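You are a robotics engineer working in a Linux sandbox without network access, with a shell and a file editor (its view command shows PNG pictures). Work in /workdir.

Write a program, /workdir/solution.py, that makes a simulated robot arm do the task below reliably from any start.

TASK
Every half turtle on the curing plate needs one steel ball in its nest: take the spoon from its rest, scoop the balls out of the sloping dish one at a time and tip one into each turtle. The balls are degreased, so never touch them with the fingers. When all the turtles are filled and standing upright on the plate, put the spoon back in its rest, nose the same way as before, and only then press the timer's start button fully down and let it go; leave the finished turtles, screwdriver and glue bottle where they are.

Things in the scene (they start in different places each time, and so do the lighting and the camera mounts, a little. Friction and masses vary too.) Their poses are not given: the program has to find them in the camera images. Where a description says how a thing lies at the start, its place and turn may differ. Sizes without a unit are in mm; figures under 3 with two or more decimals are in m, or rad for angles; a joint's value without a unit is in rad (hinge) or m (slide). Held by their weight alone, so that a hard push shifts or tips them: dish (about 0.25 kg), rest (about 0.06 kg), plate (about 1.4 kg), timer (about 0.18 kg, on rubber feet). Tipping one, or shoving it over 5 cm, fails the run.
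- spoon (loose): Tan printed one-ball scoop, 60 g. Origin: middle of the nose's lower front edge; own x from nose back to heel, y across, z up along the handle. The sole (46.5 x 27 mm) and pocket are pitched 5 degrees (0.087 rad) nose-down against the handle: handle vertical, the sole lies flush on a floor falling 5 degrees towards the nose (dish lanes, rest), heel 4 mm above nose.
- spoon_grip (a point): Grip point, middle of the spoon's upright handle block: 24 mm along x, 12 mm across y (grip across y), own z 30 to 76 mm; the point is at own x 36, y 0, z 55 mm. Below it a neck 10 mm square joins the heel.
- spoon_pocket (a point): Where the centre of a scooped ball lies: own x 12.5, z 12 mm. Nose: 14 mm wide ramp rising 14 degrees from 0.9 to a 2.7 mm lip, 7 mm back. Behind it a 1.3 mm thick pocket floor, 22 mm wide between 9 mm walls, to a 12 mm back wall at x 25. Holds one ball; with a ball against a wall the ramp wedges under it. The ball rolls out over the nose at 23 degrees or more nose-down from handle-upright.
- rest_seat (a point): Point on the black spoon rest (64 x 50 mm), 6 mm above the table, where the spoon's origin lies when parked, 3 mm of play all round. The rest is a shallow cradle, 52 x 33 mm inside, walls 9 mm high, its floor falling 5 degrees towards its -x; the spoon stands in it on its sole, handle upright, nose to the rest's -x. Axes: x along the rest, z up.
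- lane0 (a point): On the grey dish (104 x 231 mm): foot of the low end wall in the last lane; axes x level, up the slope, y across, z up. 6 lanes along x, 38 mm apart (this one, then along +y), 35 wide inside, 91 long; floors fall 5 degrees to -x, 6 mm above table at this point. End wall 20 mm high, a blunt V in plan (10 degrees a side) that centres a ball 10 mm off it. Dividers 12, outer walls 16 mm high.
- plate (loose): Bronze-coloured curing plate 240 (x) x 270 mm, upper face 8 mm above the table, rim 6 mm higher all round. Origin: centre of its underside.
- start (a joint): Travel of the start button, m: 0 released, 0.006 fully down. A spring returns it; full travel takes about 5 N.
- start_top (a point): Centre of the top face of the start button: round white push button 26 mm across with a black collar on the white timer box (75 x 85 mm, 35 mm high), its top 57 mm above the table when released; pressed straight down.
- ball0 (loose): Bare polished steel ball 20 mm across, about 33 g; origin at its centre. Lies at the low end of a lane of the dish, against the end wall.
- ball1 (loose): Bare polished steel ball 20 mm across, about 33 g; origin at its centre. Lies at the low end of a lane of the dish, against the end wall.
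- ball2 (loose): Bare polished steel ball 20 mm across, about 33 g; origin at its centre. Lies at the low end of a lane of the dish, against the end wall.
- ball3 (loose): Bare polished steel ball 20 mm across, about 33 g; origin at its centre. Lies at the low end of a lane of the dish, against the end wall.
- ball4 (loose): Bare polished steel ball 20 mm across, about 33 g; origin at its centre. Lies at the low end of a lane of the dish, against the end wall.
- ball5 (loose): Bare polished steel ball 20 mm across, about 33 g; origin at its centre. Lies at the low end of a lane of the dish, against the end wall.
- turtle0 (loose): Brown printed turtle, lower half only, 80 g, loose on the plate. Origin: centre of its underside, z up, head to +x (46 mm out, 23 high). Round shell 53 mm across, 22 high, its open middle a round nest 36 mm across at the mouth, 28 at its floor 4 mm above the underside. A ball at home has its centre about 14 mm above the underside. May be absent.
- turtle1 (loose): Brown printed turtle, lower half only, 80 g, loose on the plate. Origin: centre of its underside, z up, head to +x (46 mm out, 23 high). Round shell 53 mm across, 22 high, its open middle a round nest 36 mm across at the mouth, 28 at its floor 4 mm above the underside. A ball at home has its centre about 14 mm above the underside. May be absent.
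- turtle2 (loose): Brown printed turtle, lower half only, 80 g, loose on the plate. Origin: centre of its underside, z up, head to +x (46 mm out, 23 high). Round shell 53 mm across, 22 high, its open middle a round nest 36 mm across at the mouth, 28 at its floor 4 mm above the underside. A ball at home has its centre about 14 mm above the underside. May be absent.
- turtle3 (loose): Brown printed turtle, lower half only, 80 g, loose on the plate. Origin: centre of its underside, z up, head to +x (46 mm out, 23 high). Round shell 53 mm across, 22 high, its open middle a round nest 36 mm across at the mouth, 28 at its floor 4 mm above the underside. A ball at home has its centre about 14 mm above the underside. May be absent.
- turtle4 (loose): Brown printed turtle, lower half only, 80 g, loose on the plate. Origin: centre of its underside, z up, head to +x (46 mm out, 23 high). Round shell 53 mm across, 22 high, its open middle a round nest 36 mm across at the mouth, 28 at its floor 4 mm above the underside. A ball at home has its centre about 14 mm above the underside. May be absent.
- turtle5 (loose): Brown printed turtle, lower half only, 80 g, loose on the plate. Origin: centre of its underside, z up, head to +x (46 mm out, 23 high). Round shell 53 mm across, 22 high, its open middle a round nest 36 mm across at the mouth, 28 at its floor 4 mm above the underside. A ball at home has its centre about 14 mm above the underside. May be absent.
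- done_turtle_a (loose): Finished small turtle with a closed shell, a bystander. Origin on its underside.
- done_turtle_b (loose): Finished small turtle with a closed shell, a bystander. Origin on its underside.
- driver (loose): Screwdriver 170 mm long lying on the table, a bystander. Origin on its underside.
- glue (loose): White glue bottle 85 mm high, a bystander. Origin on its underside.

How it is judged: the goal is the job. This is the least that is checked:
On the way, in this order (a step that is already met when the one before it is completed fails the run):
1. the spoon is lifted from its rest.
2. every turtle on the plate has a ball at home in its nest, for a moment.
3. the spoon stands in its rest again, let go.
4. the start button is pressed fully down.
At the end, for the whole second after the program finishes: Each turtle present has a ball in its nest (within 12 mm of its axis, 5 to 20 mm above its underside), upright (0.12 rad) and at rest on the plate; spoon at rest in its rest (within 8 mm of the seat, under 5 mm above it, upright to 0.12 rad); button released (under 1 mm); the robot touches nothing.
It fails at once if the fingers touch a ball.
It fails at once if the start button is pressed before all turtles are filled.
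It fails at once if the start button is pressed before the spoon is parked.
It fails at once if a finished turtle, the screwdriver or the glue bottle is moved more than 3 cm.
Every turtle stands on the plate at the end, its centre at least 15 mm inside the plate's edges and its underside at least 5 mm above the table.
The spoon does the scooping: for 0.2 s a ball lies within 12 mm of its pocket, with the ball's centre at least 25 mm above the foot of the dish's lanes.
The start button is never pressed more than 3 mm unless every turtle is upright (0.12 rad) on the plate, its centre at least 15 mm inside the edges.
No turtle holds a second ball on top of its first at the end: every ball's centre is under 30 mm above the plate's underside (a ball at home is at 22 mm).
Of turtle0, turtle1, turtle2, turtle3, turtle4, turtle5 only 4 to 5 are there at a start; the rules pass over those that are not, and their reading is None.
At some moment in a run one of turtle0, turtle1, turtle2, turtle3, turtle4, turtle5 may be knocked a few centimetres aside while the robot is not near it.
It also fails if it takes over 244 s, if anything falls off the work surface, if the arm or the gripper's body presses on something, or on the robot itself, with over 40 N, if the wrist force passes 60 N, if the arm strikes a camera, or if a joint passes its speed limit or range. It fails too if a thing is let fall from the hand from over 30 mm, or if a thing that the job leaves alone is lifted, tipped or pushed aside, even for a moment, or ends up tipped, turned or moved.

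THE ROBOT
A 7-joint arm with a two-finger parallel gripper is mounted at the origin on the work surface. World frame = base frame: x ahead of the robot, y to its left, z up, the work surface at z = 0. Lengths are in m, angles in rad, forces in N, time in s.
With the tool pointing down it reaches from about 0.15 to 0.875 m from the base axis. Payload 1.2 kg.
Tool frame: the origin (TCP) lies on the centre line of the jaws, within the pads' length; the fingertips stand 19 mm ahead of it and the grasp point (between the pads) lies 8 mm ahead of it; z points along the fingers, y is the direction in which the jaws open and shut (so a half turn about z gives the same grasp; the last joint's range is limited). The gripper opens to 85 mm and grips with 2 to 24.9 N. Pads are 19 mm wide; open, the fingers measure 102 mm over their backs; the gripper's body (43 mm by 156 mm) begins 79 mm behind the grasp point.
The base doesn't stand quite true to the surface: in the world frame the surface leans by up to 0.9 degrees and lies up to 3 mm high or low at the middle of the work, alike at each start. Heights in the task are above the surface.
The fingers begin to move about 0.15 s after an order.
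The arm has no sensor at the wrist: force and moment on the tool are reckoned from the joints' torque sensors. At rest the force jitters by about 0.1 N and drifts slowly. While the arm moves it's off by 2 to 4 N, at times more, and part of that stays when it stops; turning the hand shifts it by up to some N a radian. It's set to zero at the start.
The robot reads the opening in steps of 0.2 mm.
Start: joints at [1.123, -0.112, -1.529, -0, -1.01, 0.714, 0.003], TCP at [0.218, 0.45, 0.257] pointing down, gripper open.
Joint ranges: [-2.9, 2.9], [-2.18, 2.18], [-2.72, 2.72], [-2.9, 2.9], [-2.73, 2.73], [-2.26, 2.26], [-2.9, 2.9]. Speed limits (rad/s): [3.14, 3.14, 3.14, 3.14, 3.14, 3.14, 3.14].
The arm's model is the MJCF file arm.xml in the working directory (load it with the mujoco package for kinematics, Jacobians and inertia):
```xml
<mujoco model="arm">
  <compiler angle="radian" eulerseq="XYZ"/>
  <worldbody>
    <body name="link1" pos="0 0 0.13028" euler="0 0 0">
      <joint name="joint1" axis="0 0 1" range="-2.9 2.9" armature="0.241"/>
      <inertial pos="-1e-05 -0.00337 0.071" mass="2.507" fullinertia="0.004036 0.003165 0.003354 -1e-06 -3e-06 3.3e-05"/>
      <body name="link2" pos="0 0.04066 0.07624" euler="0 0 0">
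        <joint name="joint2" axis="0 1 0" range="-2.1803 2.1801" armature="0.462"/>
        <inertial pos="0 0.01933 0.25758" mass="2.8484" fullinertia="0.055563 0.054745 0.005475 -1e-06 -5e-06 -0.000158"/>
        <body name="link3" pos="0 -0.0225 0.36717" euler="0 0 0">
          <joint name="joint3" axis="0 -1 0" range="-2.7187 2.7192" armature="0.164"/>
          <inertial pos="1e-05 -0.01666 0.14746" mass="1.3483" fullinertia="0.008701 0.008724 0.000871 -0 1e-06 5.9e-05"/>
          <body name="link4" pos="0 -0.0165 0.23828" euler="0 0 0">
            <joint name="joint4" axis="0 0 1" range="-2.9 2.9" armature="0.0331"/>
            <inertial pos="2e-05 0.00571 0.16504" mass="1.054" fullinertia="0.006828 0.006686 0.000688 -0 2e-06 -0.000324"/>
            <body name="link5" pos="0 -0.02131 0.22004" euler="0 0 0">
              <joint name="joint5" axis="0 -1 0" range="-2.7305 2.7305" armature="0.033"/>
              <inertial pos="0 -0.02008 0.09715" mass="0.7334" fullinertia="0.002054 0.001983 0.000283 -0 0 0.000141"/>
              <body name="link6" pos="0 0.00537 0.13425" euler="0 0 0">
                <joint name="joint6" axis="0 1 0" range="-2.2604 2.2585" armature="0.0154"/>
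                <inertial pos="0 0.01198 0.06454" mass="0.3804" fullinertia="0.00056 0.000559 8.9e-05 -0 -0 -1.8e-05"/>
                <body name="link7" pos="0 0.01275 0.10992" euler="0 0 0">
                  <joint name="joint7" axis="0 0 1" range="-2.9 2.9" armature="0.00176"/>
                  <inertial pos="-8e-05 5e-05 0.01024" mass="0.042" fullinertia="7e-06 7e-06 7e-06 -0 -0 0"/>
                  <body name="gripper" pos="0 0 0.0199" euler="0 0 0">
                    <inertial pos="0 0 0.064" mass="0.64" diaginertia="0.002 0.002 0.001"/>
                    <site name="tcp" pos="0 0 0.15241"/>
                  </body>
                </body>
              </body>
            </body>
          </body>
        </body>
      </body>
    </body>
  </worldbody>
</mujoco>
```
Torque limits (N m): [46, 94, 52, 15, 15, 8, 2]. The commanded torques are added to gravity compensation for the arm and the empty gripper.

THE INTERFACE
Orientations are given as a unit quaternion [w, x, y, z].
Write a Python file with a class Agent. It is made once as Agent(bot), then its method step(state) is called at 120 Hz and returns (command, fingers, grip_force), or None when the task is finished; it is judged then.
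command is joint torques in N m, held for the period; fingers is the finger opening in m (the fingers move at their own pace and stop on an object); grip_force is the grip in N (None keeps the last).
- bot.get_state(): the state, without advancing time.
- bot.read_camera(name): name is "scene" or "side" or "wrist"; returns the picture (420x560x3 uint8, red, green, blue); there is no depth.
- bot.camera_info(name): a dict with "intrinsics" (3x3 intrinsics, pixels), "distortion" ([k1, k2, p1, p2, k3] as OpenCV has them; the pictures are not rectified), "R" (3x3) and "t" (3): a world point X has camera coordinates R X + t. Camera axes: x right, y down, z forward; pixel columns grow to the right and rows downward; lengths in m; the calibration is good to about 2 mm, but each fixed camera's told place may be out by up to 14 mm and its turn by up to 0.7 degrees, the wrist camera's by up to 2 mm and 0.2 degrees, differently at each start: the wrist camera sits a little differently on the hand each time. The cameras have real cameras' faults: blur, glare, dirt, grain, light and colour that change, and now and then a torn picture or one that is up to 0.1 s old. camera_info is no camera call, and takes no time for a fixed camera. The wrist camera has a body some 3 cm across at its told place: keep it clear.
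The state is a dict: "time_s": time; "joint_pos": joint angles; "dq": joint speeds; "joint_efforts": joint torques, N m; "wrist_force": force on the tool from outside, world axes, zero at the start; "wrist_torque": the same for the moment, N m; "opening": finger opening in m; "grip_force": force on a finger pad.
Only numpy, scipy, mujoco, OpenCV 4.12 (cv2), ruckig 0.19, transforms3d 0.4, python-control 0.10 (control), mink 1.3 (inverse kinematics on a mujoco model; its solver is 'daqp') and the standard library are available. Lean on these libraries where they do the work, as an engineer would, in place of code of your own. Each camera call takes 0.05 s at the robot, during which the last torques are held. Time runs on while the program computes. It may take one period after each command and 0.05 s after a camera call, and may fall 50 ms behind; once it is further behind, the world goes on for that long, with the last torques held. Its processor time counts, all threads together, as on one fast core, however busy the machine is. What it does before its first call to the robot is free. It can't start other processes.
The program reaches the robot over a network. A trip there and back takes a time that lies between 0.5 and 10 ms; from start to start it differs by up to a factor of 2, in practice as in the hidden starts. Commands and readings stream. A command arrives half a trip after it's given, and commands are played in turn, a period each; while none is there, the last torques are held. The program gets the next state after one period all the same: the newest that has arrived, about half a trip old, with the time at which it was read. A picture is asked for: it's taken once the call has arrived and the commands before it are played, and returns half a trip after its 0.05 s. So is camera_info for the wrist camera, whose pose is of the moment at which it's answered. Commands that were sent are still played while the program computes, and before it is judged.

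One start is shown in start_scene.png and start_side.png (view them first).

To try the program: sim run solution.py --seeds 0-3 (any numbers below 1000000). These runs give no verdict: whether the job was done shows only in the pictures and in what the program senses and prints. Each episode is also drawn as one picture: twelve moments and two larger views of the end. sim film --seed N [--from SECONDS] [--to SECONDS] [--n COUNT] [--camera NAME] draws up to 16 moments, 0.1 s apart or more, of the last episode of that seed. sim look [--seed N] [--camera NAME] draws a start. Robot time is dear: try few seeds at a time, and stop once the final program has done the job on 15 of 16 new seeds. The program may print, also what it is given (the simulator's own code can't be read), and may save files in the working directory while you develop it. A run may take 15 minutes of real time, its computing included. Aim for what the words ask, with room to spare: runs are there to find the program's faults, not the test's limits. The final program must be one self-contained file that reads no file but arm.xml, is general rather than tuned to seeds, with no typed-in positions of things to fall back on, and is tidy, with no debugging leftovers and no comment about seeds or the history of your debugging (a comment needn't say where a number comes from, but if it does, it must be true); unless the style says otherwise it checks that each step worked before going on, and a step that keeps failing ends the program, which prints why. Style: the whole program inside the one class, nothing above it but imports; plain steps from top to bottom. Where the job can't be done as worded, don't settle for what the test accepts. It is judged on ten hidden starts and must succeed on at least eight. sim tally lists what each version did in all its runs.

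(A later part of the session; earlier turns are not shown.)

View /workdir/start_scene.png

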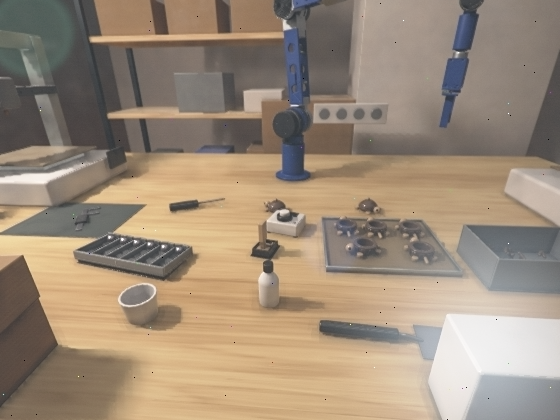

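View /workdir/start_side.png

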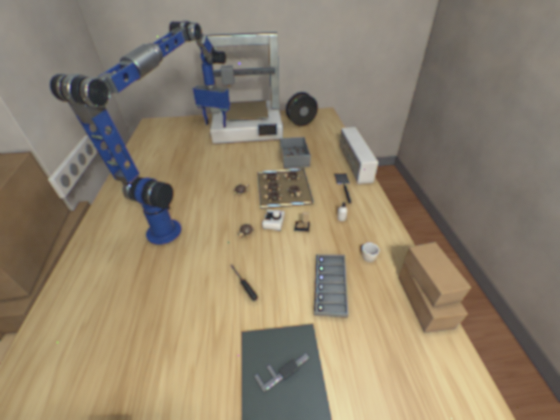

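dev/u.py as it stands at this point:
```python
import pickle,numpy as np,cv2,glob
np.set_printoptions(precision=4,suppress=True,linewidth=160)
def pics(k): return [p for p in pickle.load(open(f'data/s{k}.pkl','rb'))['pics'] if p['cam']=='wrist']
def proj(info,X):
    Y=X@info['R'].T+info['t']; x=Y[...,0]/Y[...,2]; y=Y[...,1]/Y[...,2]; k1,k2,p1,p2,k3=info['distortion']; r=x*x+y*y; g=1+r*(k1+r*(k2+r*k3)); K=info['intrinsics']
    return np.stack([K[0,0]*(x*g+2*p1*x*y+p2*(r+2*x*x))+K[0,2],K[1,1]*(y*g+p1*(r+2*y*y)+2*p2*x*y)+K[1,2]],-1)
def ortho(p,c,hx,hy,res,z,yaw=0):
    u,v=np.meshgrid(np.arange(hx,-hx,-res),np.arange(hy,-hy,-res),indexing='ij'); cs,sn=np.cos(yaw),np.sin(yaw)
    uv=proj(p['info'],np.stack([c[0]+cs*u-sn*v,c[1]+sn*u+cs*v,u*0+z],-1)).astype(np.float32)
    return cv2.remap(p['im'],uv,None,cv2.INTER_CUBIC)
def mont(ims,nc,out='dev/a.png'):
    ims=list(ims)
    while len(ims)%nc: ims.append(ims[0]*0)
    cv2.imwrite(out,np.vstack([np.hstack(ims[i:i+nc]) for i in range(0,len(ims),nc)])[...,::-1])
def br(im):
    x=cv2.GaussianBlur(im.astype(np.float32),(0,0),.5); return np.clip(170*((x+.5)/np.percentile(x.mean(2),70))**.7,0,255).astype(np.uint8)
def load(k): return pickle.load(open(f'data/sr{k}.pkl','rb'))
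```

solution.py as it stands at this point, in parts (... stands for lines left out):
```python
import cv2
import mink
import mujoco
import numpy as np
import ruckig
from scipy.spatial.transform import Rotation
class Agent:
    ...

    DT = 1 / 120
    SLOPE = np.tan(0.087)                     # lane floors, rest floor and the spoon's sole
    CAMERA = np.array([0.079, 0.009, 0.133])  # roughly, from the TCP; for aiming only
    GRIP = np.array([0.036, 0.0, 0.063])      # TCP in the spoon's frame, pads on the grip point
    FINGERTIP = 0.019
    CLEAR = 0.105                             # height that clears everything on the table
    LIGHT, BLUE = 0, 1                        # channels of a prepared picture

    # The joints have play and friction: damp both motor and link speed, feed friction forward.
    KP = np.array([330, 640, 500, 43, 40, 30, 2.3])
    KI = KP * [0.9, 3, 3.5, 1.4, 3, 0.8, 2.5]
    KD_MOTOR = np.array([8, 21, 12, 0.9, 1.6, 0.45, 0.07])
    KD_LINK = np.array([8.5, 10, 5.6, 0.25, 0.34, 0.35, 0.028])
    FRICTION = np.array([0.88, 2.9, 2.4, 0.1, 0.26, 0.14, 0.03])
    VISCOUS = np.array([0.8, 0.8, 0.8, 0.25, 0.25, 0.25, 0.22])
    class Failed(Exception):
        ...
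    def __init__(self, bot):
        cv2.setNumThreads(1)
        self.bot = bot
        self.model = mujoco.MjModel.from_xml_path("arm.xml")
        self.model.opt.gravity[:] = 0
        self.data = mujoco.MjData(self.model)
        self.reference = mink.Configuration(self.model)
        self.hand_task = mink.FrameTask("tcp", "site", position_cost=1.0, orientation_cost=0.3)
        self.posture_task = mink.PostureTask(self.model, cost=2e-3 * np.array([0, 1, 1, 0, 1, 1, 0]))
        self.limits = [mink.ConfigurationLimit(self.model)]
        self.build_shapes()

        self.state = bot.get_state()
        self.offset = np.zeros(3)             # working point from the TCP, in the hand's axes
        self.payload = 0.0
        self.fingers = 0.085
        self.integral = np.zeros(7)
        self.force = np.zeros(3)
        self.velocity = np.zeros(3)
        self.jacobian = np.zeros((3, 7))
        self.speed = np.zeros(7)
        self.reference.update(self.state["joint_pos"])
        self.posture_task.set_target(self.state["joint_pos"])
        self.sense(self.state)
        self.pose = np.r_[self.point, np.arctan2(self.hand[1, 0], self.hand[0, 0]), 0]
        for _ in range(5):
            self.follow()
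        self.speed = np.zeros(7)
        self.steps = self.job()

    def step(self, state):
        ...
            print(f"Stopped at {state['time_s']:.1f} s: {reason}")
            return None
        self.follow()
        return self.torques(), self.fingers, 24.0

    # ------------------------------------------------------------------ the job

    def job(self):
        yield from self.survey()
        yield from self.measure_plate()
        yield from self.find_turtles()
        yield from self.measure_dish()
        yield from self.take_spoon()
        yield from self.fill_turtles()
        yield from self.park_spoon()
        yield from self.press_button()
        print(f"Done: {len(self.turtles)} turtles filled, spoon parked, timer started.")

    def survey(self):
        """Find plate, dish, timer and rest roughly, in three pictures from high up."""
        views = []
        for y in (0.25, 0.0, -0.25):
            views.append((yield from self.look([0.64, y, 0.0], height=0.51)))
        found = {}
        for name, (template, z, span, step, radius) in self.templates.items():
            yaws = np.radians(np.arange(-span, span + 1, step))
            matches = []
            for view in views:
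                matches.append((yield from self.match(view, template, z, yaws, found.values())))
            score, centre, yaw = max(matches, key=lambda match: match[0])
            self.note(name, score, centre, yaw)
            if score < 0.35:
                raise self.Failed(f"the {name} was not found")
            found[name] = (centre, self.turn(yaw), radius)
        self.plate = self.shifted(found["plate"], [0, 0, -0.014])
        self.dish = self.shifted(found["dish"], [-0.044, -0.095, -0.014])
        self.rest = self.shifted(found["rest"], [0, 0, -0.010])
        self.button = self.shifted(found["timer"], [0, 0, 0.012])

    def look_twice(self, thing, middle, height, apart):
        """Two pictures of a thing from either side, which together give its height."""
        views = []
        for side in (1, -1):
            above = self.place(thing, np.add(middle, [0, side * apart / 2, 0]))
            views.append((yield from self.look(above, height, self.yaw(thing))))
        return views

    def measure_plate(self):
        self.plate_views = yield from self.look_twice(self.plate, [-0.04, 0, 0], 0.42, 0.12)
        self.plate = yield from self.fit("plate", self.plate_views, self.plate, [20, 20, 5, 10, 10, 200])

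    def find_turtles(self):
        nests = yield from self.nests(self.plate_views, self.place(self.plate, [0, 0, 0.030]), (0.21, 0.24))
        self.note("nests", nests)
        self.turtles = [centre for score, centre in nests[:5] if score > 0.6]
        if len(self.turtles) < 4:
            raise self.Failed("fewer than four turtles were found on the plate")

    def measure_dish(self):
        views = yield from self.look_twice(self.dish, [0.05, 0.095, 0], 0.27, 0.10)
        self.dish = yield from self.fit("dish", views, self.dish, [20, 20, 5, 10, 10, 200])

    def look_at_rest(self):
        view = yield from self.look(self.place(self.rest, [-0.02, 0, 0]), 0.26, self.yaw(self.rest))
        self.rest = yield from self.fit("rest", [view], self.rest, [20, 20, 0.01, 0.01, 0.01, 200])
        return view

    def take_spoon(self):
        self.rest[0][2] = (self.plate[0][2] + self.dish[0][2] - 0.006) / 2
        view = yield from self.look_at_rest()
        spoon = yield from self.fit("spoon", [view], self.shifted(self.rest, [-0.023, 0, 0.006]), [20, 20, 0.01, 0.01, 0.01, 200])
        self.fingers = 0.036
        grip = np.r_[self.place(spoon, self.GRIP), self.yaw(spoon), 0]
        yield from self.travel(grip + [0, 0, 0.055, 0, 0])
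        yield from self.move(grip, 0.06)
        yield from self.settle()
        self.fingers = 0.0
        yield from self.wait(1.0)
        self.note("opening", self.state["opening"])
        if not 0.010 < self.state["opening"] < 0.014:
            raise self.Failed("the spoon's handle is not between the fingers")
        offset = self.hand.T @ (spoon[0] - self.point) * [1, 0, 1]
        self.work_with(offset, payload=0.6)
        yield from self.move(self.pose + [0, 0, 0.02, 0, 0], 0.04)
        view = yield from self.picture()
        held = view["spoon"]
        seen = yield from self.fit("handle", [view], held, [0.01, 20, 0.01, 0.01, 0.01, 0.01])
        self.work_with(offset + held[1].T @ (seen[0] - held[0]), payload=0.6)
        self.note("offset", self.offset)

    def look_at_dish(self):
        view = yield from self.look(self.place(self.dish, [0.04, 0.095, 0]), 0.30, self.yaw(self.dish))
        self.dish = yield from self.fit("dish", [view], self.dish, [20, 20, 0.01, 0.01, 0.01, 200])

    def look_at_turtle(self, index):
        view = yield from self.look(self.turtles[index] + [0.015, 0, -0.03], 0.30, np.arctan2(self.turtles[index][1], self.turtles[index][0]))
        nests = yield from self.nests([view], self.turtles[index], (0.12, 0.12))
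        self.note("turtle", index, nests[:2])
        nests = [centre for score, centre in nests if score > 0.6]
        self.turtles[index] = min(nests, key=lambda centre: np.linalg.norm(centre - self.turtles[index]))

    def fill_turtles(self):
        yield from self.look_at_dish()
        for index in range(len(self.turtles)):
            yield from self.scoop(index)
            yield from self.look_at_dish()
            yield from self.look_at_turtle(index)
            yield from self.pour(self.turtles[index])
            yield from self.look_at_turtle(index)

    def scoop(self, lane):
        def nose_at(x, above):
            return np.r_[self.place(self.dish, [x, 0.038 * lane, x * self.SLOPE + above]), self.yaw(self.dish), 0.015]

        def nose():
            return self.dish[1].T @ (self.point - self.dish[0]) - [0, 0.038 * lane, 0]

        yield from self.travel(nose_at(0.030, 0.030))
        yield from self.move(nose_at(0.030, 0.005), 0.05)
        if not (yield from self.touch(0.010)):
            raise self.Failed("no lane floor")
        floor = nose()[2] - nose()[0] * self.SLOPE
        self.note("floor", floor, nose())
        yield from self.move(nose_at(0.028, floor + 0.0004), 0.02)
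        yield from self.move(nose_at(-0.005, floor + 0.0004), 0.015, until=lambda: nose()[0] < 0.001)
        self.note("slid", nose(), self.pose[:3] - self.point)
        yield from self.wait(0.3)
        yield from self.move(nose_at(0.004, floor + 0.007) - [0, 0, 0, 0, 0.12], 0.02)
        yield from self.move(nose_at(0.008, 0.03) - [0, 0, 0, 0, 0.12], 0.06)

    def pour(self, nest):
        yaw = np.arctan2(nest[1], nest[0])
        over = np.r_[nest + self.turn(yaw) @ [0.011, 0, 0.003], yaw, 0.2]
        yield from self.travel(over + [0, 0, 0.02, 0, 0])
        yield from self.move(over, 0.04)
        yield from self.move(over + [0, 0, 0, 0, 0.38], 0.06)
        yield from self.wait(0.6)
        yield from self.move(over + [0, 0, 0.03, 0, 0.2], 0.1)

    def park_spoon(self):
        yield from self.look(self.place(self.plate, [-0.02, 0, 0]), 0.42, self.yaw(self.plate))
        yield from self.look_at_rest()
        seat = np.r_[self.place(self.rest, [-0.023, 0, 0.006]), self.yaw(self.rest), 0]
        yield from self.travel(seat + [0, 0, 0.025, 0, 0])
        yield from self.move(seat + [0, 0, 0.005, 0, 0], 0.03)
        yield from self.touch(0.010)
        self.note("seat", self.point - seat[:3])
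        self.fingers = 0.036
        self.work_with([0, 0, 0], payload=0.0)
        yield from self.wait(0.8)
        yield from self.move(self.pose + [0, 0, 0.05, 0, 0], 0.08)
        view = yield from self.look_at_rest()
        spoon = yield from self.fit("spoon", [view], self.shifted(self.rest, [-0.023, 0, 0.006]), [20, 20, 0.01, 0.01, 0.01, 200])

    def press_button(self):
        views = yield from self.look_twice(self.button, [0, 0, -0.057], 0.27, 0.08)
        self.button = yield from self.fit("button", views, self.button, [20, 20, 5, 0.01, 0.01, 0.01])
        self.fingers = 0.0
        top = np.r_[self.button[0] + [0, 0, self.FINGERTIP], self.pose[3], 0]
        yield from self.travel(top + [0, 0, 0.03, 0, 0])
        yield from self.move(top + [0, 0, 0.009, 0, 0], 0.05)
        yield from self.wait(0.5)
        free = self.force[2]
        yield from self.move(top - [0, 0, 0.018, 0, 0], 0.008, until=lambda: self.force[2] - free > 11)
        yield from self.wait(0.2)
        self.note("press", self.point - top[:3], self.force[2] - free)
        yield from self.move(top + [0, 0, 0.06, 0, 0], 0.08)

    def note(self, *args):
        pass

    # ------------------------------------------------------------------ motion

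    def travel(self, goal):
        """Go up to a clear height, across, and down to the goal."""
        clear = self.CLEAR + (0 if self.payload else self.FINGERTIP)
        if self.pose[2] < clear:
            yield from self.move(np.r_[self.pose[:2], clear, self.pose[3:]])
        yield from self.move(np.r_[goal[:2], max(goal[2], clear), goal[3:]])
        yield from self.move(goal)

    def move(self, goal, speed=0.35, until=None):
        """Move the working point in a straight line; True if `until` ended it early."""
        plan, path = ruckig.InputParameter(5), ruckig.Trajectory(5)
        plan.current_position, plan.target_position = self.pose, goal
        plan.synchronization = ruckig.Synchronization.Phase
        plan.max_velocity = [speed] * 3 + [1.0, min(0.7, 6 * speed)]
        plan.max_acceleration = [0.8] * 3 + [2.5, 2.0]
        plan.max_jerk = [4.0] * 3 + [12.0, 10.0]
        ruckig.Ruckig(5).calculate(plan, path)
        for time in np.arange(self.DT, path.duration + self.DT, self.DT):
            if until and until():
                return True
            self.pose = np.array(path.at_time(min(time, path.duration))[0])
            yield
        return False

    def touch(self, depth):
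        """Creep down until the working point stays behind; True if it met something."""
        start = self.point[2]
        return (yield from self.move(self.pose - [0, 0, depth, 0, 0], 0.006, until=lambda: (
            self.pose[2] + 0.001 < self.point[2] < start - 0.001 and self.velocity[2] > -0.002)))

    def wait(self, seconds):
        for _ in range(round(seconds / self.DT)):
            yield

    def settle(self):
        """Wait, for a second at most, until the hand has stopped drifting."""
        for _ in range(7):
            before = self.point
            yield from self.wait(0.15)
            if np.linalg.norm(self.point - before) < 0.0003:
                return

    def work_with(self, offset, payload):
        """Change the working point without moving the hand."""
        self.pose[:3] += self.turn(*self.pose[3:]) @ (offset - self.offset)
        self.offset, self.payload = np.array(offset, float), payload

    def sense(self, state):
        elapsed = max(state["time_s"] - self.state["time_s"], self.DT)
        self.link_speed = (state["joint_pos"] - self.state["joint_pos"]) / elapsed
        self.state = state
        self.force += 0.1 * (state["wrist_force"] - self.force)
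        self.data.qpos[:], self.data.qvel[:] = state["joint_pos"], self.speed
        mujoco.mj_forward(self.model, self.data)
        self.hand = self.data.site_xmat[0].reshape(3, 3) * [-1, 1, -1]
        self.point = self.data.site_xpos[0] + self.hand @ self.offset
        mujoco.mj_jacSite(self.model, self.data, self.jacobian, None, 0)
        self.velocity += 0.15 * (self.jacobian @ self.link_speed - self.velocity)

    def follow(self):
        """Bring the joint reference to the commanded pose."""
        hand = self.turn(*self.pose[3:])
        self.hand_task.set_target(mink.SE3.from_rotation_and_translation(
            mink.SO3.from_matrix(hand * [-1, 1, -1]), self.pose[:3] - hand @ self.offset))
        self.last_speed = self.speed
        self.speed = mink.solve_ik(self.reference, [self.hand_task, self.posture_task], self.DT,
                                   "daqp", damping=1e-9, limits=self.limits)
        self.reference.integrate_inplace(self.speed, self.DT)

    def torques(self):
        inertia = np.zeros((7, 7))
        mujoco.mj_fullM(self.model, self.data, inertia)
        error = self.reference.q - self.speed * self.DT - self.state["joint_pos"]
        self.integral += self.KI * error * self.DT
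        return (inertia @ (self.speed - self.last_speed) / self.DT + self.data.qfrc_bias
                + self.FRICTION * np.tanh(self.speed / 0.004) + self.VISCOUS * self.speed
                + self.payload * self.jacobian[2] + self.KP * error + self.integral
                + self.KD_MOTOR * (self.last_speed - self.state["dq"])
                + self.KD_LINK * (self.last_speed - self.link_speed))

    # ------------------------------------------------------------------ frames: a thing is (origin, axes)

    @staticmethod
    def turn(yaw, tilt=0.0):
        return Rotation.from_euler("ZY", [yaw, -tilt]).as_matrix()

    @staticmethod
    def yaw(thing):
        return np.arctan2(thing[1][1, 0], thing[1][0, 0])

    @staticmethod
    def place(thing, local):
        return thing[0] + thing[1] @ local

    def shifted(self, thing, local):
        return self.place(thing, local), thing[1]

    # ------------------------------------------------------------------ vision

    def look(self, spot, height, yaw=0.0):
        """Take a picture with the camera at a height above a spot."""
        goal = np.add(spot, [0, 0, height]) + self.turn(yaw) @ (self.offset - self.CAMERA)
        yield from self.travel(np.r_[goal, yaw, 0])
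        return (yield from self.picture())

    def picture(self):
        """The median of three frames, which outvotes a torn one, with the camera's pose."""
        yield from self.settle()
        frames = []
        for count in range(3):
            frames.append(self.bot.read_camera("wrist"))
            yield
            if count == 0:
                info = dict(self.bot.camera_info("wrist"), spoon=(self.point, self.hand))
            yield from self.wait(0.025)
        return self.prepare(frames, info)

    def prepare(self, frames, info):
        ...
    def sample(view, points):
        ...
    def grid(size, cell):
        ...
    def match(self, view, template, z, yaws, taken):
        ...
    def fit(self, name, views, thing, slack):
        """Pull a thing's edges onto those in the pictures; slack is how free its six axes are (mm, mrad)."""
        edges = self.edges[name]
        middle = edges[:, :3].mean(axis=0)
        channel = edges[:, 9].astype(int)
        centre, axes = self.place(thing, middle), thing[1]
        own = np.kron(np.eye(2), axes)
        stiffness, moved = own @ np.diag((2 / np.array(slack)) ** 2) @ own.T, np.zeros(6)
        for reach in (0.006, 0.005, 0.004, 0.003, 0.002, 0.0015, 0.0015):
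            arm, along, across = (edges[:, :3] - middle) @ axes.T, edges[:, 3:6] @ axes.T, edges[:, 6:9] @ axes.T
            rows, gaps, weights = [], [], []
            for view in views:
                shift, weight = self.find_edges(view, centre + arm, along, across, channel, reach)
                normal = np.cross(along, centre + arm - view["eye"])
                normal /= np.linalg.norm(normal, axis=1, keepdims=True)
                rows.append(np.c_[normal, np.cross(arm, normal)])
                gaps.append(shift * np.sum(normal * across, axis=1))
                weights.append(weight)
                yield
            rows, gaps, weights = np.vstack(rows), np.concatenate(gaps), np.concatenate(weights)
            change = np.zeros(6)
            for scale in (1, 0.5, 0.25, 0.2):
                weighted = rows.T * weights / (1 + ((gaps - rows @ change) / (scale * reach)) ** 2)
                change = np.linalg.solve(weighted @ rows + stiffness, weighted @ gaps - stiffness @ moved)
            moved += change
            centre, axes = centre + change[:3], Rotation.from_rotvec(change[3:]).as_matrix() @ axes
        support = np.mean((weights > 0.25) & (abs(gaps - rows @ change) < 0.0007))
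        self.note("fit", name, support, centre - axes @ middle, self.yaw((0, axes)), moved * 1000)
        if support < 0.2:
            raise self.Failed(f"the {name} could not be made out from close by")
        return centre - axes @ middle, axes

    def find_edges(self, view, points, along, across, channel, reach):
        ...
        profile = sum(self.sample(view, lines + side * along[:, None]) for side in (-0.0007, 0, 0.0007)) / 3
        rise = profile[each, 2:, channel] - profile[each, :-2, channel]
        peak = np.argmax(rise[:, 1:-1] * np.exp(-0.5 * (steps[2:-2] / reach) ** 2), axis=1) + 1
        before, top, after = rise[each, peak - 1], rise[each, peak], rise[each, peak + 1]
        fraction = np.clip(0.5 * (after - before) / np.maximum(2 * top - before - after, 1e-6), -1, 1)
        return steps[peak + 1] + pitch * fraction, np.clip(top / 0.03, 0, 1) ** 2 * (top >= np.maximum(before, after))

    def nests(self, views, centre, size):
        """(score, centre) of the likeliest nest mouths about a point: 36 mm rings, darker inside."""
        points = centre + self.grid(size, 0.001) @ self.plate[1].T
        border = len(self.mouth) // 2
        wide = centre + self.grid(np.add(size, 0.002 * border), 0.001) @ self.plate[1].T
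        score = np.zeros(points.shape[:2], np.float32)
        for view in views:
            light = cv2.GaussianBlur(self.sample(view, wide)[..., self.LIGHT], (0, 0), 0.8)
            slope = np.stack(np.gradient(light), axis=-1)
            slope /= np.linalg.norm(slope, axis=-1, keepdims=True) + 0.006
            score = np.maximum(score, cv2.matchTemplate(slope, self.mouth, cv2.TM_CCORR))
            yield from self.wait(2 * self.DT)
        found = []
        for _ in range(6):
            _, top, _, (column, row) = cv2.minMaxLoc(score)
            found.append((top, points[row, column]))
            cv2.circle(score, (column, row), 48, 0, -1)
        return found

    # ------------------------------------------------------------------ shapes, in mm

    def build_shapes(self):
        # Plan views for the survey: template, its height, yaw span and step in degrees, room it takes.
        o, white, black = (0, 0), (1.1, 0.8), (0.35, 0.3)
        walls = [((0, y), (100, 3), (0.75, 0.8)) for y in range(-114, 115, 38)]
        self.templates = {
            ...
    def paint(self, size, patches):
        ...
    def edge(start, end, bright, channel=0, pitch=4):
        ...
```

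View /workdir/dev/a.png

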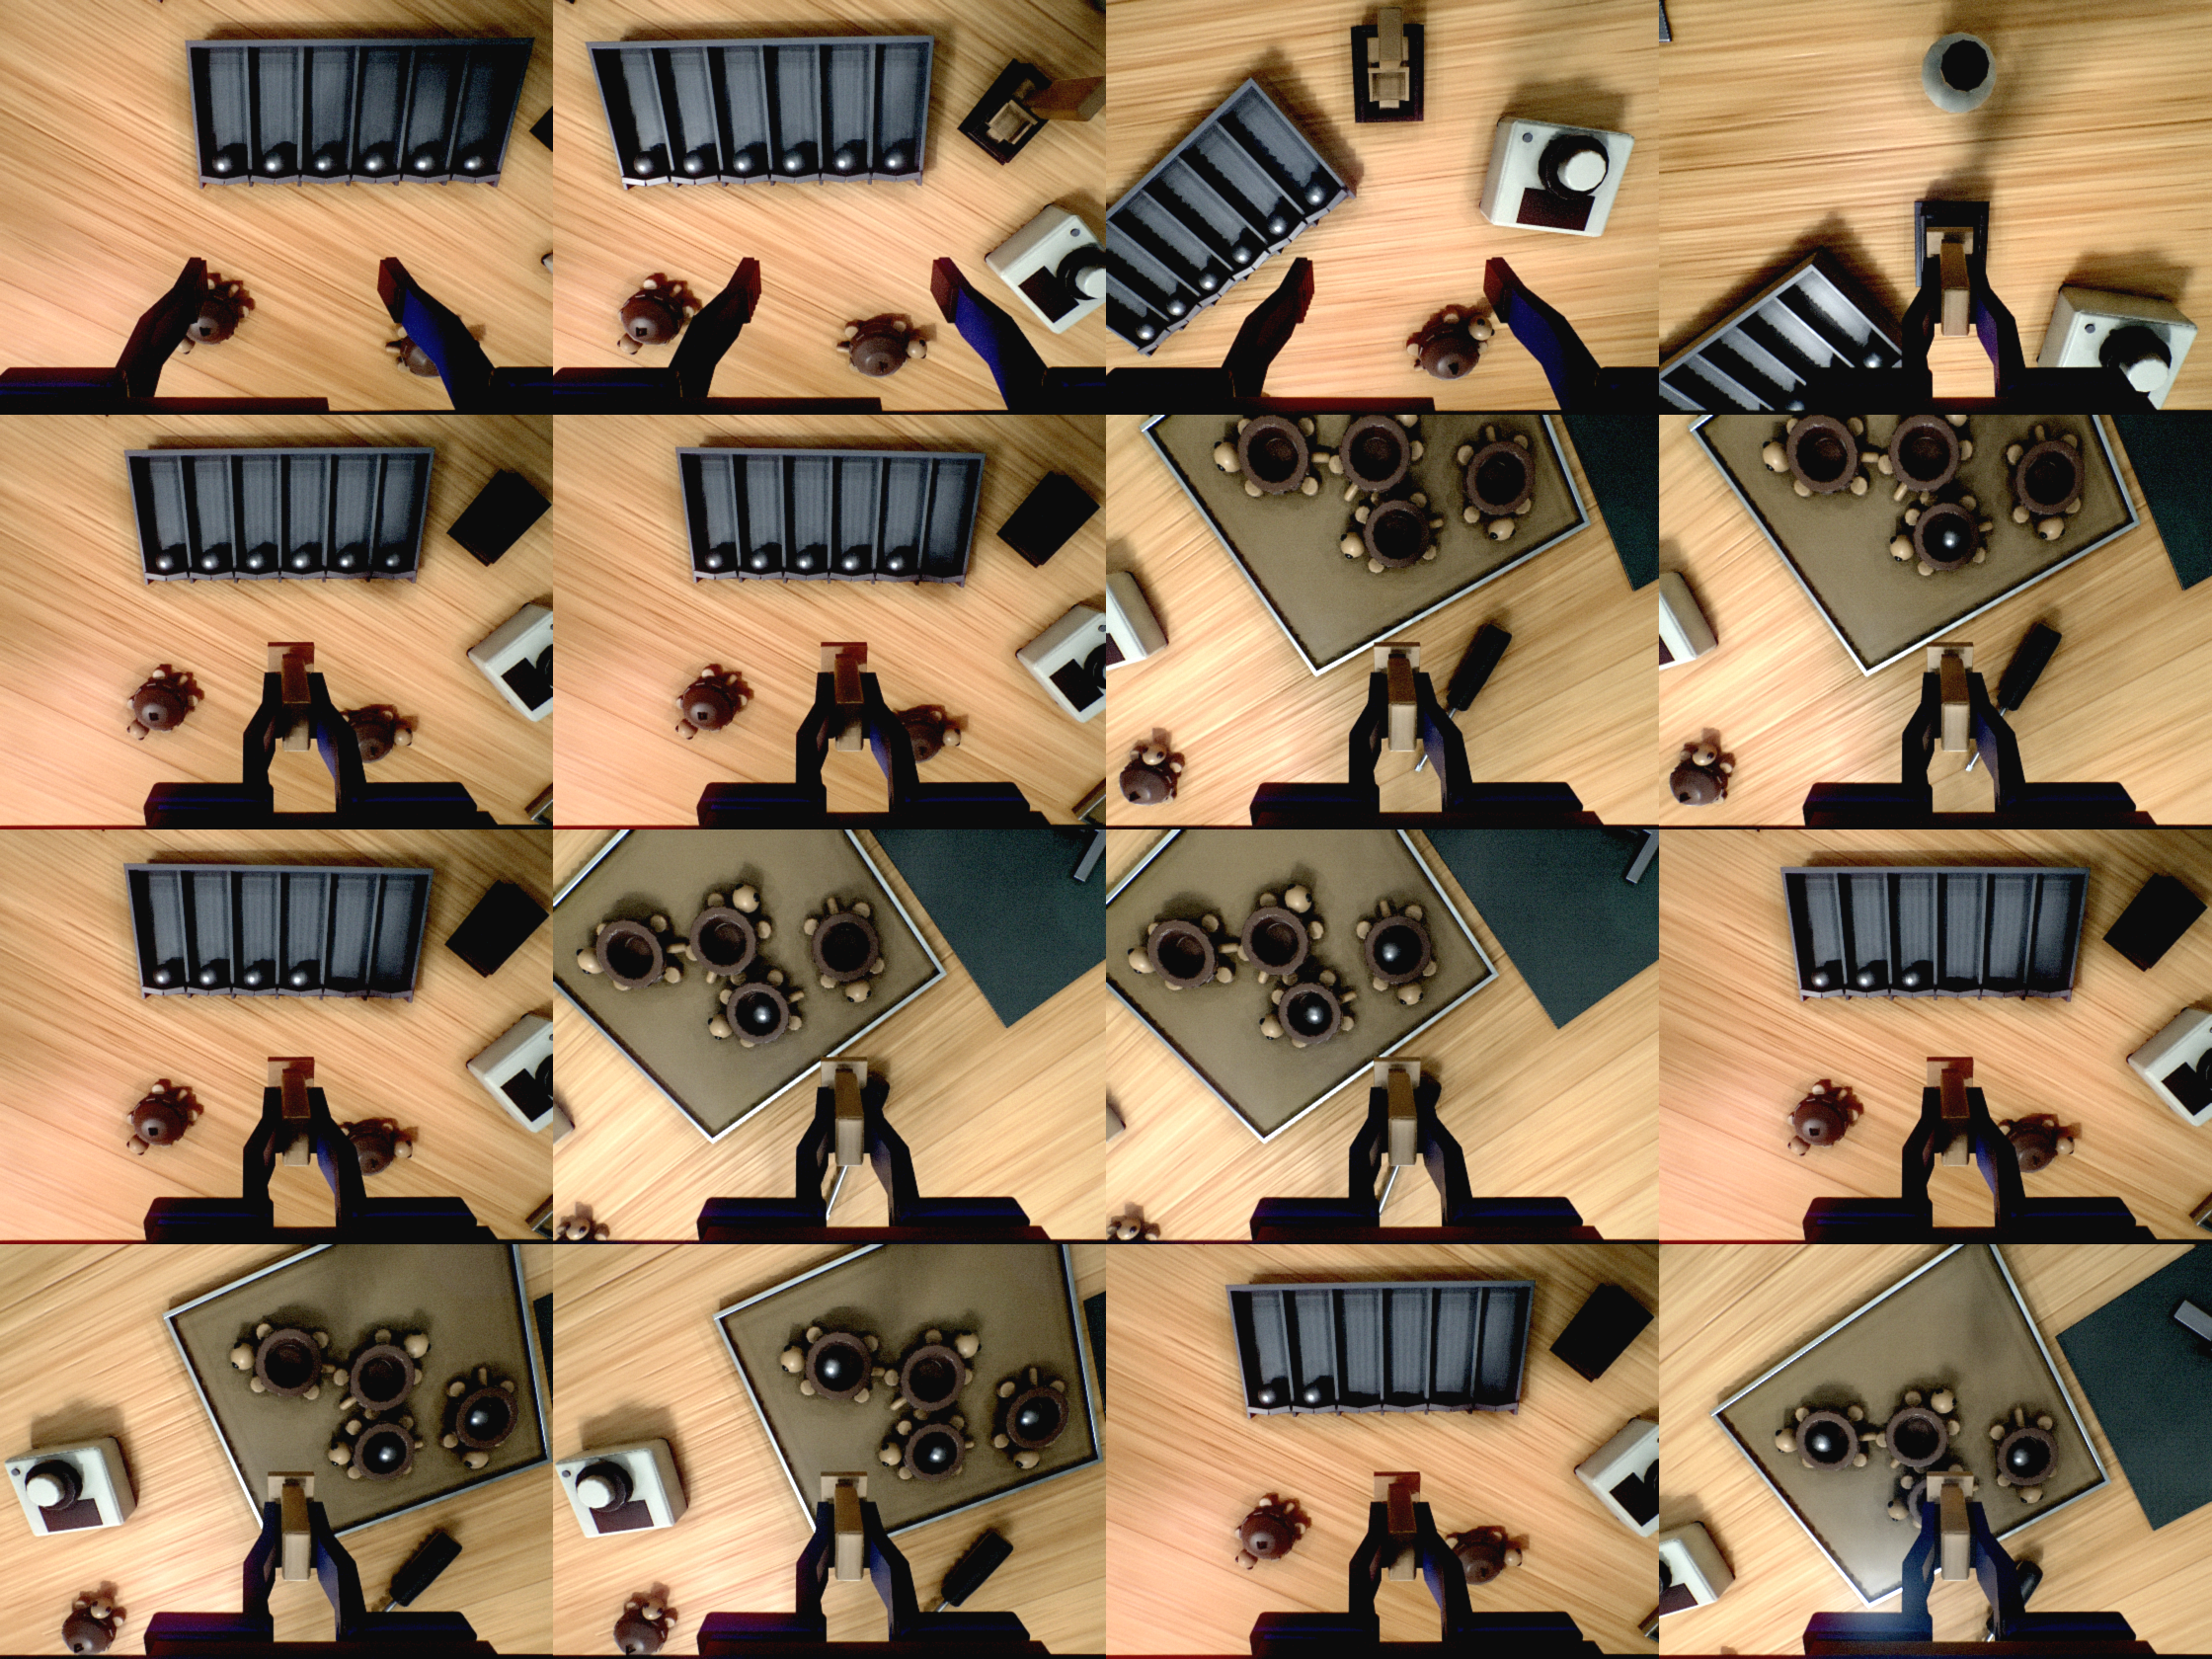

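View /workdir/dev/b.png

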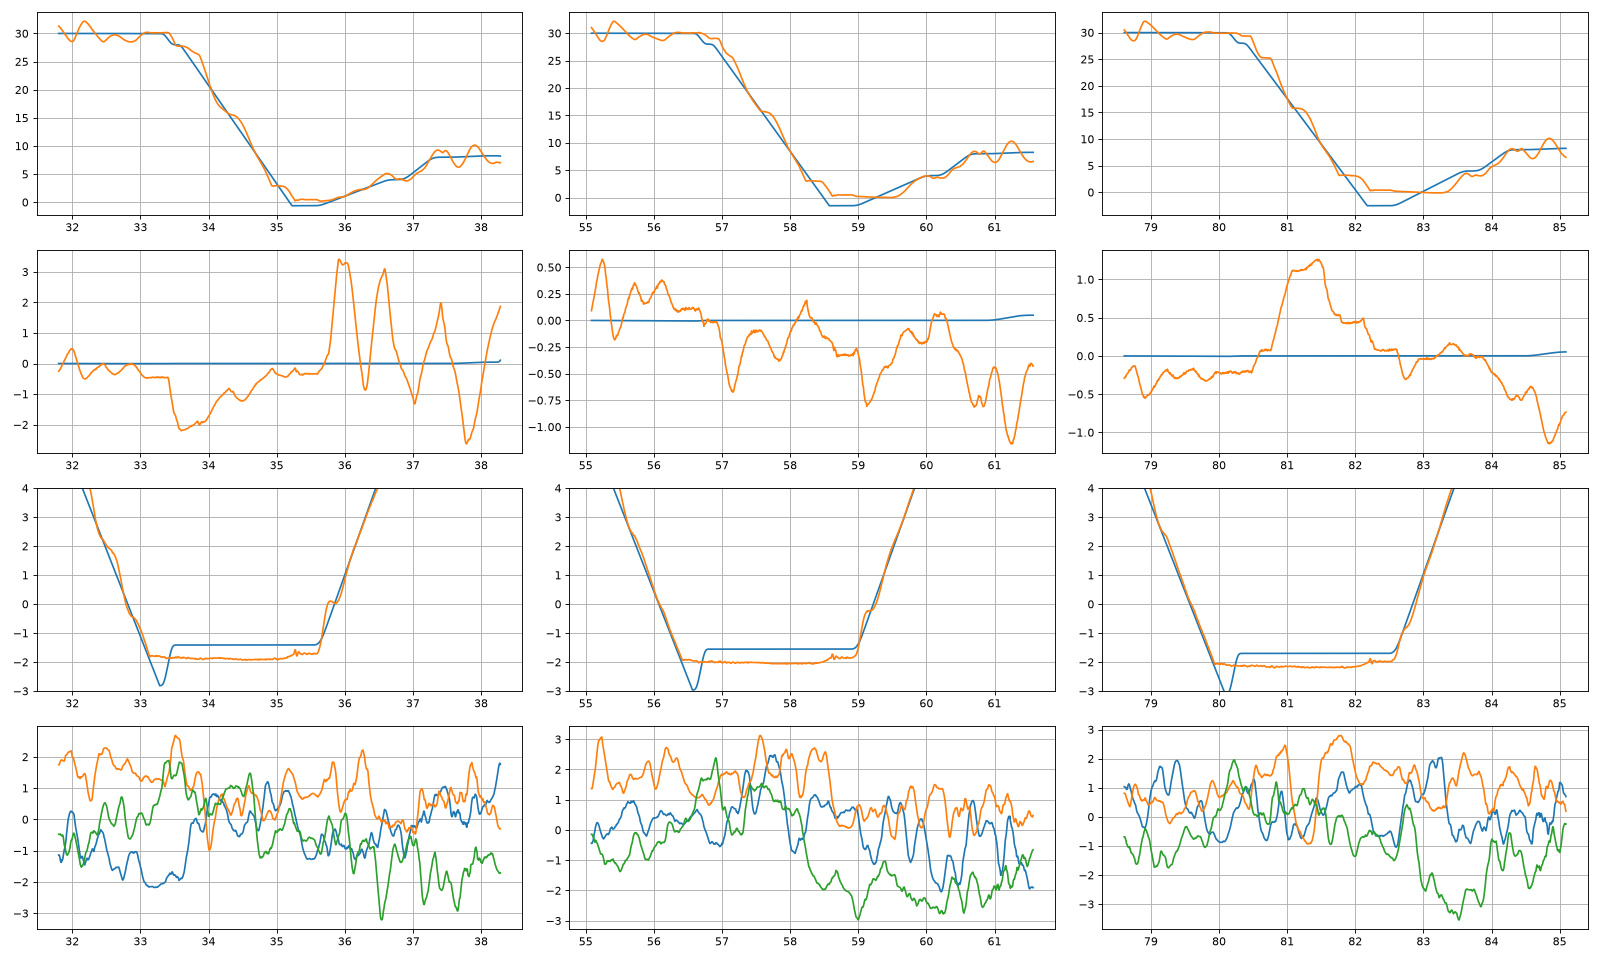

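```bash
cd /workdir; python - <<'E'
s=open('solution.py').read()
def rep(a,b):
    global s
    assert s.count(a)==1,(a,s.count(a))
    s=s.replace(a,b)
def block(a,b,new):
    global s
    i=s.index(a); j=s.index(b,i); s=s[:i]+new+s[j:]
block("    def job(self):","    def survey(self):",'''    def job(self):
        yield from self.survey()
        yield from self.measure_dish()
        yield from self.measure_plate()
        yield from self.list_turtles()
        yield from self.take_spoon()
        yield from self.fill_turtles()
        yield from self.park_spoon()
        yield from self.press_button()
        print(f"Done: {self.turtle_count} turtles filled, spoon parked, timer started.")

''')
block("    def look_twice(","    def note(",'''    def measure_dish(self):
        views = yield from self.look_twice(self.dish, [0.05, 0.095, 0], 0.27, 0.10)
        self.dish = yield from self.fit("dish", views, self.dish, self.FREE)

    def measure_plate(self):
        views = yield from self.look_twice(self.plate, [0.015, 0, 0], 0.43, 0.12)
        self.plate = yield from self.fit("plate", views, self.plate, self.FREE)

    def list_turtles(self):
        """Note where the empty turtles stand; whatever is doubtful from above gets a close look."""
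        for side in (0, 0.05, -0.05):
            view = yield from self.look(self.place(self.plate, [0.015, side, 0]), 0.43, self.yaw(self.plate))
            turtles = []
            for clearness, nest in (yield from self.find_nests(view, self.place(self.plate, [0, 0, 0.030]), (0.19, 0.22))):
                glint = self.glint(view, nest - [0, 0, 0.002], 0.009)
                self.note("nest", clearness, nest, glint)
                if clearness > 0.7 and not self.NO_BALL < glint < self.BALL:
                    turtles.append((nest, glint > self.BALL))
                elif clearness > 0.5:
                    nest, filled = yield from self.inspect(nest)
                    if nest is not None:
                        turtles.append((nest, filled))
            if len(turtles) >= self.turtle_count:
                self.turtle_count = len(turtles)
                self.empty = [nest for nest, filled in turtles if not filled]
                return
        raise self.Failed("not all turtles can be found on the plate")

    def inspect(self, nest):
        """Look straight into a nest: (its centre, whether it holds a ball), or Nones if it has gone."""
        yaw, glints = np.arctan2(nest[1], nest[0]), []
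        for aside in ([0.01, 0], [0.03, 0.04], [0.01, -0.04]):
            view = yield from self.look(nest + self.turn(yaw) @ [*aside, 0], 0.27, yaw)
            clearness, centre = (yield from self.find_nests(view, nest, (0.03, 0.03)))[0]
            glint = self.glint(view, centre - [0, 0, 0.002], 0.009)
            self.note("inspect", clearness, centre, glint)
            if clearness < 0.5 and not glints:
                break
            if clearness > 0.62:
                nest = centre
                glints.append(glint)
                if not self.NO_BALL < glint < self.BALL:
                    return nest, glint > self.BALL
        return (nest, max(glints) > (self.NO_BALL + self.BALL) / 2) if glints else (None, None)

    def take_spoon(self):
        self.rest[0][2] = (self.plate[0][2] + self.dish[0][2] - 0.006) / 2
        for _ in range(3):
            spoon = yield from self.find_spoon()
            yield from self.grip(spoon)
            if 0.010 < self.state["opening"] < 0.014:
                break
            yield from self.let_go()
        else:
            raise self.Failed("the fingers keep missing the spoon's handle")
        yield from self.move(self.pose + [0, 0, 0.02, 0, 0], 0.04)
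        # The fingers centre the handle, so where it seems to be across them is the camera's own error.
        view = yield from self.picture()
        origin, axes = view["held"]
        seen = yield from self.fit("handle", [view], view["held"], self.SIDEWAYS)
        self.work_with(self.offset + axes.T @ (seen[0] - origin), self.payload)
        self.note("offset", self.offset)

    def look_at_rest(self):
        view = yield from self.look(self.place(self.rest, [-0.015, 0, 0]), 0.26, self.yaw(self.rest))
        self.rest = yield from self.fit("rest", [view], self.rest, self.FLAT)
        return view

    def find_spoon(self):
        view = yield from self.look_at_rest()
        return (yield from self.fit("spoon", [view], self.shifted(self.rest, self.SEAT), self.FLAT))

    def grip(self, spoon):
        self.fingers = self.OPEN
        grip = np.r_[self.place(spoon, self.GRIP), self.yaw(spoon), 0]
        yield from self.travel(grip + [0, 0, 0.055, 0, 0])
        yield from self.move(grip, 0.06)
        yield from self.settle()
        self.fingers = 0.0
        yield from self.wait(1.0)
        self.work_with(self.hand.T @ (spoon[0] - self.point) * [1, 0, 1], payload=0.6)

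    def let_go(self):
        self.fingers = self.OPEN
        self.work_with(np.zeros(3), payload=0.0)
        yield from self.wait(0.8)
        yield from self.move(self.pose + [0, 0, 0.05, 0, 0], 0.08)

    def fill_turtles(self):
        yield from self.look_at_dish()
        while self.empty:
            yield from self.fetch_ball()
            nest = yield from self.choose_turtle()
            yield from self.pour(nest)
            _, filled = yield from self.inspect(nest)
            if not filled:
                print("A ball did not arrive in its nest.")
            if not filled or not self.empty:
                yield from self.list_turtles()

    def look_at_dish(self):
        view = yield from self.look(self.place(self.dish, [0.04, 0.095, 0]), 0.30, self.yaw(self.dish))
        self.dish = yield from self.fit("dish", [view], self.dish, self.FLAT)
        glints = [self.glint(view, self.place(self.dish, [0.009, 0.038 * lane, 0.019]), 0.007) for lane in range(6)]
        self.note("lanes", np.round(glints, 3))
        self.lanes = [lane for lane in self.lanes if glints[lane] > (self.NO_BALL + self.BALL) / 2]

    def fetch_ball(self):
        """Scoop until a lane has lost its ball."""
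        for _ in range(3):
            if not self.lanes:
                raise self.Failed("the dish has no ball left")
            lane = self.lanes[0]
            wall = self.place(self.dish, [0, 0.038 * lane, 0])
            yield from self.scoop(lane)
            yield from self.look_at_dish()
            if lane not in self.lanes:
                # If the nose nudged the dish, the wall is nearer than reckoned: stop sooner next time.
                nudge = (wall - self.place(self.dish, [0, 0.038 * lane, 0])) @ self.dish[1][:, 0]
                self.scoop_end += np.clip(nudge - 0.0008, 0, 0.0015)
                self.note("nudge", nudge, self.scoop_end)
                return
            print("A scoop came up empty.")
            self.scoop_end -= 0.002
        raise self.Failed("the ball will not go into the spoon")

    def scoop(self, lane):
        """Set the spoon down behind the ball, slide it to the end wall and lift it, leaning back."""
        origin, axes = self.shifted(self.dish, [0, 0.038 * lane, 0])

        def nose_at(x, above, tilt=0.015):
            return np.r_[origin + axes @ [x, 0, x * self.SLOPE + above], self.yaw(self.dish), tilt]

        def nose():
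            return axes.T @ (self.point - origin)

        yield from self.travel(nose_at(0.030, 0.030))
        yield from self.move(nose_at(0.030, 0.005), 0.05)
        touched = yield from self.touch(0.012)
        floor = nose()[2] - nose()[0] * self.SLOPE
        self.note("floor", floor, nose())
        if not touched or floor > 0.004:
            raise self.Failed("the spoon did not come down on the lane's floor")
        yield from self.move(nose_at(0.028, floor + 0.0004), 0.02)
        yield from self.move(nose_at(self.scoop_end - 0.006, floor + 0.0004), 0.015,
                             until=lambda: nose()[0] < self.scoop_end)
        self.note("slid", nose(), self.pose[:3] - self.point)
        yield from self.wait(0.3)
        yield from self.move(nose_at(0.005, floor + 0.007, -0.1), 0.025)
        yield from self.move(nose_at(0.009, 0.030, -0.1), 0.06)

    def choose_turtle(self):
        """The centre of a nest just seen to be empty; if a turtle has been moved, list them anew."""
        for _ in range(3):
            if not self.empty:
                break
            nest, filled = yield from self.inspect(self.empty.pop(0))
            if nest is not None and not filled:
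                return nest
            yield from self.list_turtles()
        raise self.Failed("no empty turtle can be found for the ball in the spoon")

    def pour(self, nest):
        """Bring the nose just over the near side of the mouth and tip the spoon about it."""
        yaw = np.arctan2(nest[1], nest[0])
        over = np.r_[nest + self.turn(yaw) @ [0.011, 0, 0.003], yaw, 0.2]
        yield from self.travel(over + [0, 0, 0.02, 0, 0])
        yield from self.move(over, 0.04)
        yield from self.move(over + [0, 0, 0, 0, 0.38], 0.06)
        yield from self.wait(0.5)
        yield from self.move(over + [0, 0, 0.03, 0, 0.2], 0.12)

    def park_spoon(self):
        for _ in range(2):
            yield from self.look_at_rest()
            seat = np.r_[self.place(self.rest, self.SEAT), self.yaw(self.rest), 0]
            for _ in range(3):
                yield from self.travel(seat + [0, 0, 0.025, 0, 0])
                yield from self.move(seat + [0, 0, 0.012, 0, 0], 0.04)
                yield from self.settle()
                yield from self.move(seat + [0, 0, 0.005, 0, 0], 0.02)
                if (yield from self.touch(0.012)) and self.point[2] < seat[2] + 0.004:
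                    break
            else:
                raise self.Failed("the spoon will not go down into its rest")
            self.note("seat", self.point - seat[:3])
            yield from self.let_go()
            spoon = yield from self.find_spoon()
            if np.linalg.norm(spoon[0] - self.place(self.rest, self.SEAT)) < 0.005:
                return
            yield from self.grip(spoon)
        raise self.Failed("the spoon does not stay in its rest")

    def press_button(self):
        """Press with shut fingers until the button stands still under twice its spring's force."""
        self.fingers = 0.0
        for _ in range(2):
            views = yield from self.look_twice(self.button, [0.005, 0, 0], 0.215, 0.08)
            self.button = yield from self.fit("button", views, self.button, self.UPRIGHT)
            top = np.r_[self.button[0] + [0, 0, self.FINGERTIP], self.pose[3], 0]
            yield from self.travel(top + [0, 0, 0.03, 0, 0])
            yield from self.move(top + [0, 0, 0.009, 0, 0], 0.05)
            yield from self.wait(0.5)
            free = self.force[2]
            yield from self.move(top - [0, 0, 0.02, 0, 0], 0.008, until=lambda: self.force[2] - free > 11)
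            yield from self.wait(0.2)
            pressed = self.force[2] - free > 9 and -0.011 < self.point[2] - top[2] < 0
            self.note("press", self.point - top[:3], self.force[2] - free)
            yield from self.move(top + [0, 0, 0.06, 0, 0], 0.08)
            if pressed:
                return
        raise self.Failed("the start button does not go fully down")

''')
rep('''    def picture(self):''','''    def look_twice(self, thing, middle, height, apart):
        """Two pictures of a thing from either side, which together give its height."""
        views = []
        for side in (1, -1):
            above = self.place(thing, np.add(middle, [0, side * apart / 2, 0]))
            views.append((yield from self.look(above, height, self.yaw(thing))))
        return views

    def picture(self):''')
rep("spoon=(self.point","held=(self.point")
block("    def nests(self","    # ------------------------------------------------------------------ shapes",'''    def find_nests(self, view, centre, size):
        """(clearness, centre) of the likeliest nest mouths about a point: 36 mm rings, darker inside."""
        border = len(self.mouth) // 2
        points = centre + self.grid(np.add(size, 0.002 * border), 0.001) @ self.plate[1].T
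        light = cv2.GaussianBlur(self.sample(view, points)[..., self.LIGHT], (0, 0), 0.8)
        slope = np.stack(np.gradient(light), axis=-1)
        slope /= np.linalg.norm(slope, axis=-1, keepdims=True) + 0.006
        score = cv2.matchTemplate(slope, self.mouth, cv2.TM_CCORR)
        yield from self.wait(2 * self.DT)
        found = []
        for _ in range(5):
            _, top, _, (column, row) = cv2.minMaxLoc(score)
            found.append((top, points[row + border, column + border]))
            cv2.circle(score, (column, row), 48, 0, -1)
        return found

    def glint(self, view, centre, radius):
        """Strength of the brightest round spot near a point: a steel ball mirrors the lamps."""
        grid = self.grid((0.04, 0.04), 0.001)
        plan = cv2.GaussianBlur(self.sample(view, centre + grid) @ np.float32([1, 0.5]), (0, 0), 2.0)
        (xx, xy), (_, yy) = (np.gradient(slope) for slope in np.gradient(plan))
        roundness = -(xx + yy) / 2 - np.hypot((xx - yy) / 2, xy)
        return 100 * roundness[np.linalg.norm(grid, axis=-1) <= radius].max()

''')
rep('''    LIGHT, BLUE = 0, 1 ''','''    SEAT = np.array([-0.023, 0.0, 0.006])     # the parked spoon's origin in the rest's frame
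    OPEN = 0.036
    NO_BALL, BALL = 0.8, 1.6                  # a glint between the two is doubtful
    # How far a fit may move a thing along and about its own axes, in mm and mrad.
    FREE = (20, 20, 5, 10, 10, 200)
    FLAT = (20, 20, 0.01, 0.01, 0.01, 200)
    UPRIGHT = (20, 20, 5, 0.01, 0.01, 0.01)
    SIDEWAYS = (0.01, 20, 0.01, 0.01, 0.01, 0.01)
    LIGHT, BLUE = 0, 1 ''')
rep('''        self.steps = self.job()''','''
        self.turtle_count = 4                 # at least; list_turtles() counts them
        self.lanes = list(range(6))           # those that still hold a ball
        self.scoop_end = 0.001                # how near the nose goes to a lane's foot
        self.steps = self.job()''')
rep('''; slack is how free its six axes are (mm, mrad)."""''',''' and return where it then is."""''')
open('solution.py','w').write(s)
E
cat >> dev/u.py <<'E'
def agent():
    import sys; sys.path.insert(0,'.'); import solution
    A=solution.Agent.__new__(solution.Agent); A.build_shapes(); return A
def run(g):
    try:
        while True: next(g)
    except StopIteration as e: return e.value
def view(A,p): return A.prepare([p['im']]*3,p['info'])
E
cat > dev/t6.py <<'E'
from u import *; import sys
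A=agent()
for k in sys.argv[1:]:
    for p in load(k)['pics']:
        v=view(A,p); T=p['things']
        if 'look_at_dish' in p['who']: print(k,'dish',np.round([A.glint(v,A.place(T['dish'],[.009,.038*l,.019]),.007) for l in range(6)],2))
        elif T['plate'] is not None and np.linalg.norm(v['eye'][:2]-T['plate'][0][:2])<.13:
            A.plate=T['plate']; print(k,'    plate',[(round(c,2),round(float(A.glint(v,n-[0,0,.002],.009)),2)) for c,n in run(A.find_nests(v,A.place(A.plate,[0,0,.03]),(.19,.22))) if c>.6])
E
export PYTHONPATH=dev:$PYTHONPATH; python dev/t6.py 1 3
```

```text
1     plate [(0.89, 0.05), (0.82, 0.02), (0.73, 0.11), (0.7, 0.18)]
1     plate [(0.89, 0.11), (0.89, 0.06), (0.76, 0.02), (0.76, 0.12)]
1 dish [7.04 9.84 9.2  9.42 9.05 9.42]
1 dish [0.03 9.97 9.31 9.42 9.07 9.57]
1     plate [(0.91, 0.18), (0.91, 0.26), (0.86, 0.13), (0.8, 0.08)]
1     plate [(0.91, 0.16), (0.91, 0.03), (0.86, 0.03), (0.82, 11.16)]
1 dish [0.5  0.78 9.52 8.98 9.04 9.21]
1     plate [(0.93, 10.85), (0.93, 0.01), (0.92, 0.29), (0.89, 0.05)]
1     plate [(0.93, 10.53), (0.93, 0.01), (0.92, 0.01), (0.89, 8.98)]
1 dish [0.18 0.9  1.45 9.19 9.   9.1 ]
1     plate [(0.9, 0.01), (0.89, 9.14), (0.84, 0.13), (0.81, 8.41)]
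1     plate [(0.9, 0.04), (0.89, 9.39), (0.87, 9.32), (0.81, 7.96)]
1 dish [0.57 1.08 1.48 2.2  9.06 9.06]
1     plate [(0.93, 9.04), (0.92, 0.24), (0.89, 8.81)]
1     plate [(0.94, 9.95), (0.92, 10.36), (0.9, 9.62), (0.89, 9.69)]
1     plate [(0.91, 9.75), (0.9, 8.71), (0.89, 10.2), (0.88, 8.8)]
3     plate [(0.91, 0.78), (0.9, 1.05), (0.72, 0.79), (0.68, 0.7)]
3     plate [(0.91, 0.76), (0.89, 0.75), (0.73, 0.74), (0.67, 0.55)]
3 dish [6.03 5.64 5.83 6.13 6.31 6.46]
3 dish [0.54 5.47 5.93 6.25 6.39 6.76]
3     plate [(0.91, 1.01), (0.9, 1.23)]
3     plate [(0.92, 7.26), (0.9, 0.96)]
3 dish [0.54 0.34 5.9  6.23 6.42 6.54]
3     plate [(0.93, 8.46), (0.91, 0.94), (0.69, 0.32), (0.61, 0.63)]
3     plate [(0.93, 8.57), (0.91, 7.83), (0.69, 0.19)]
```

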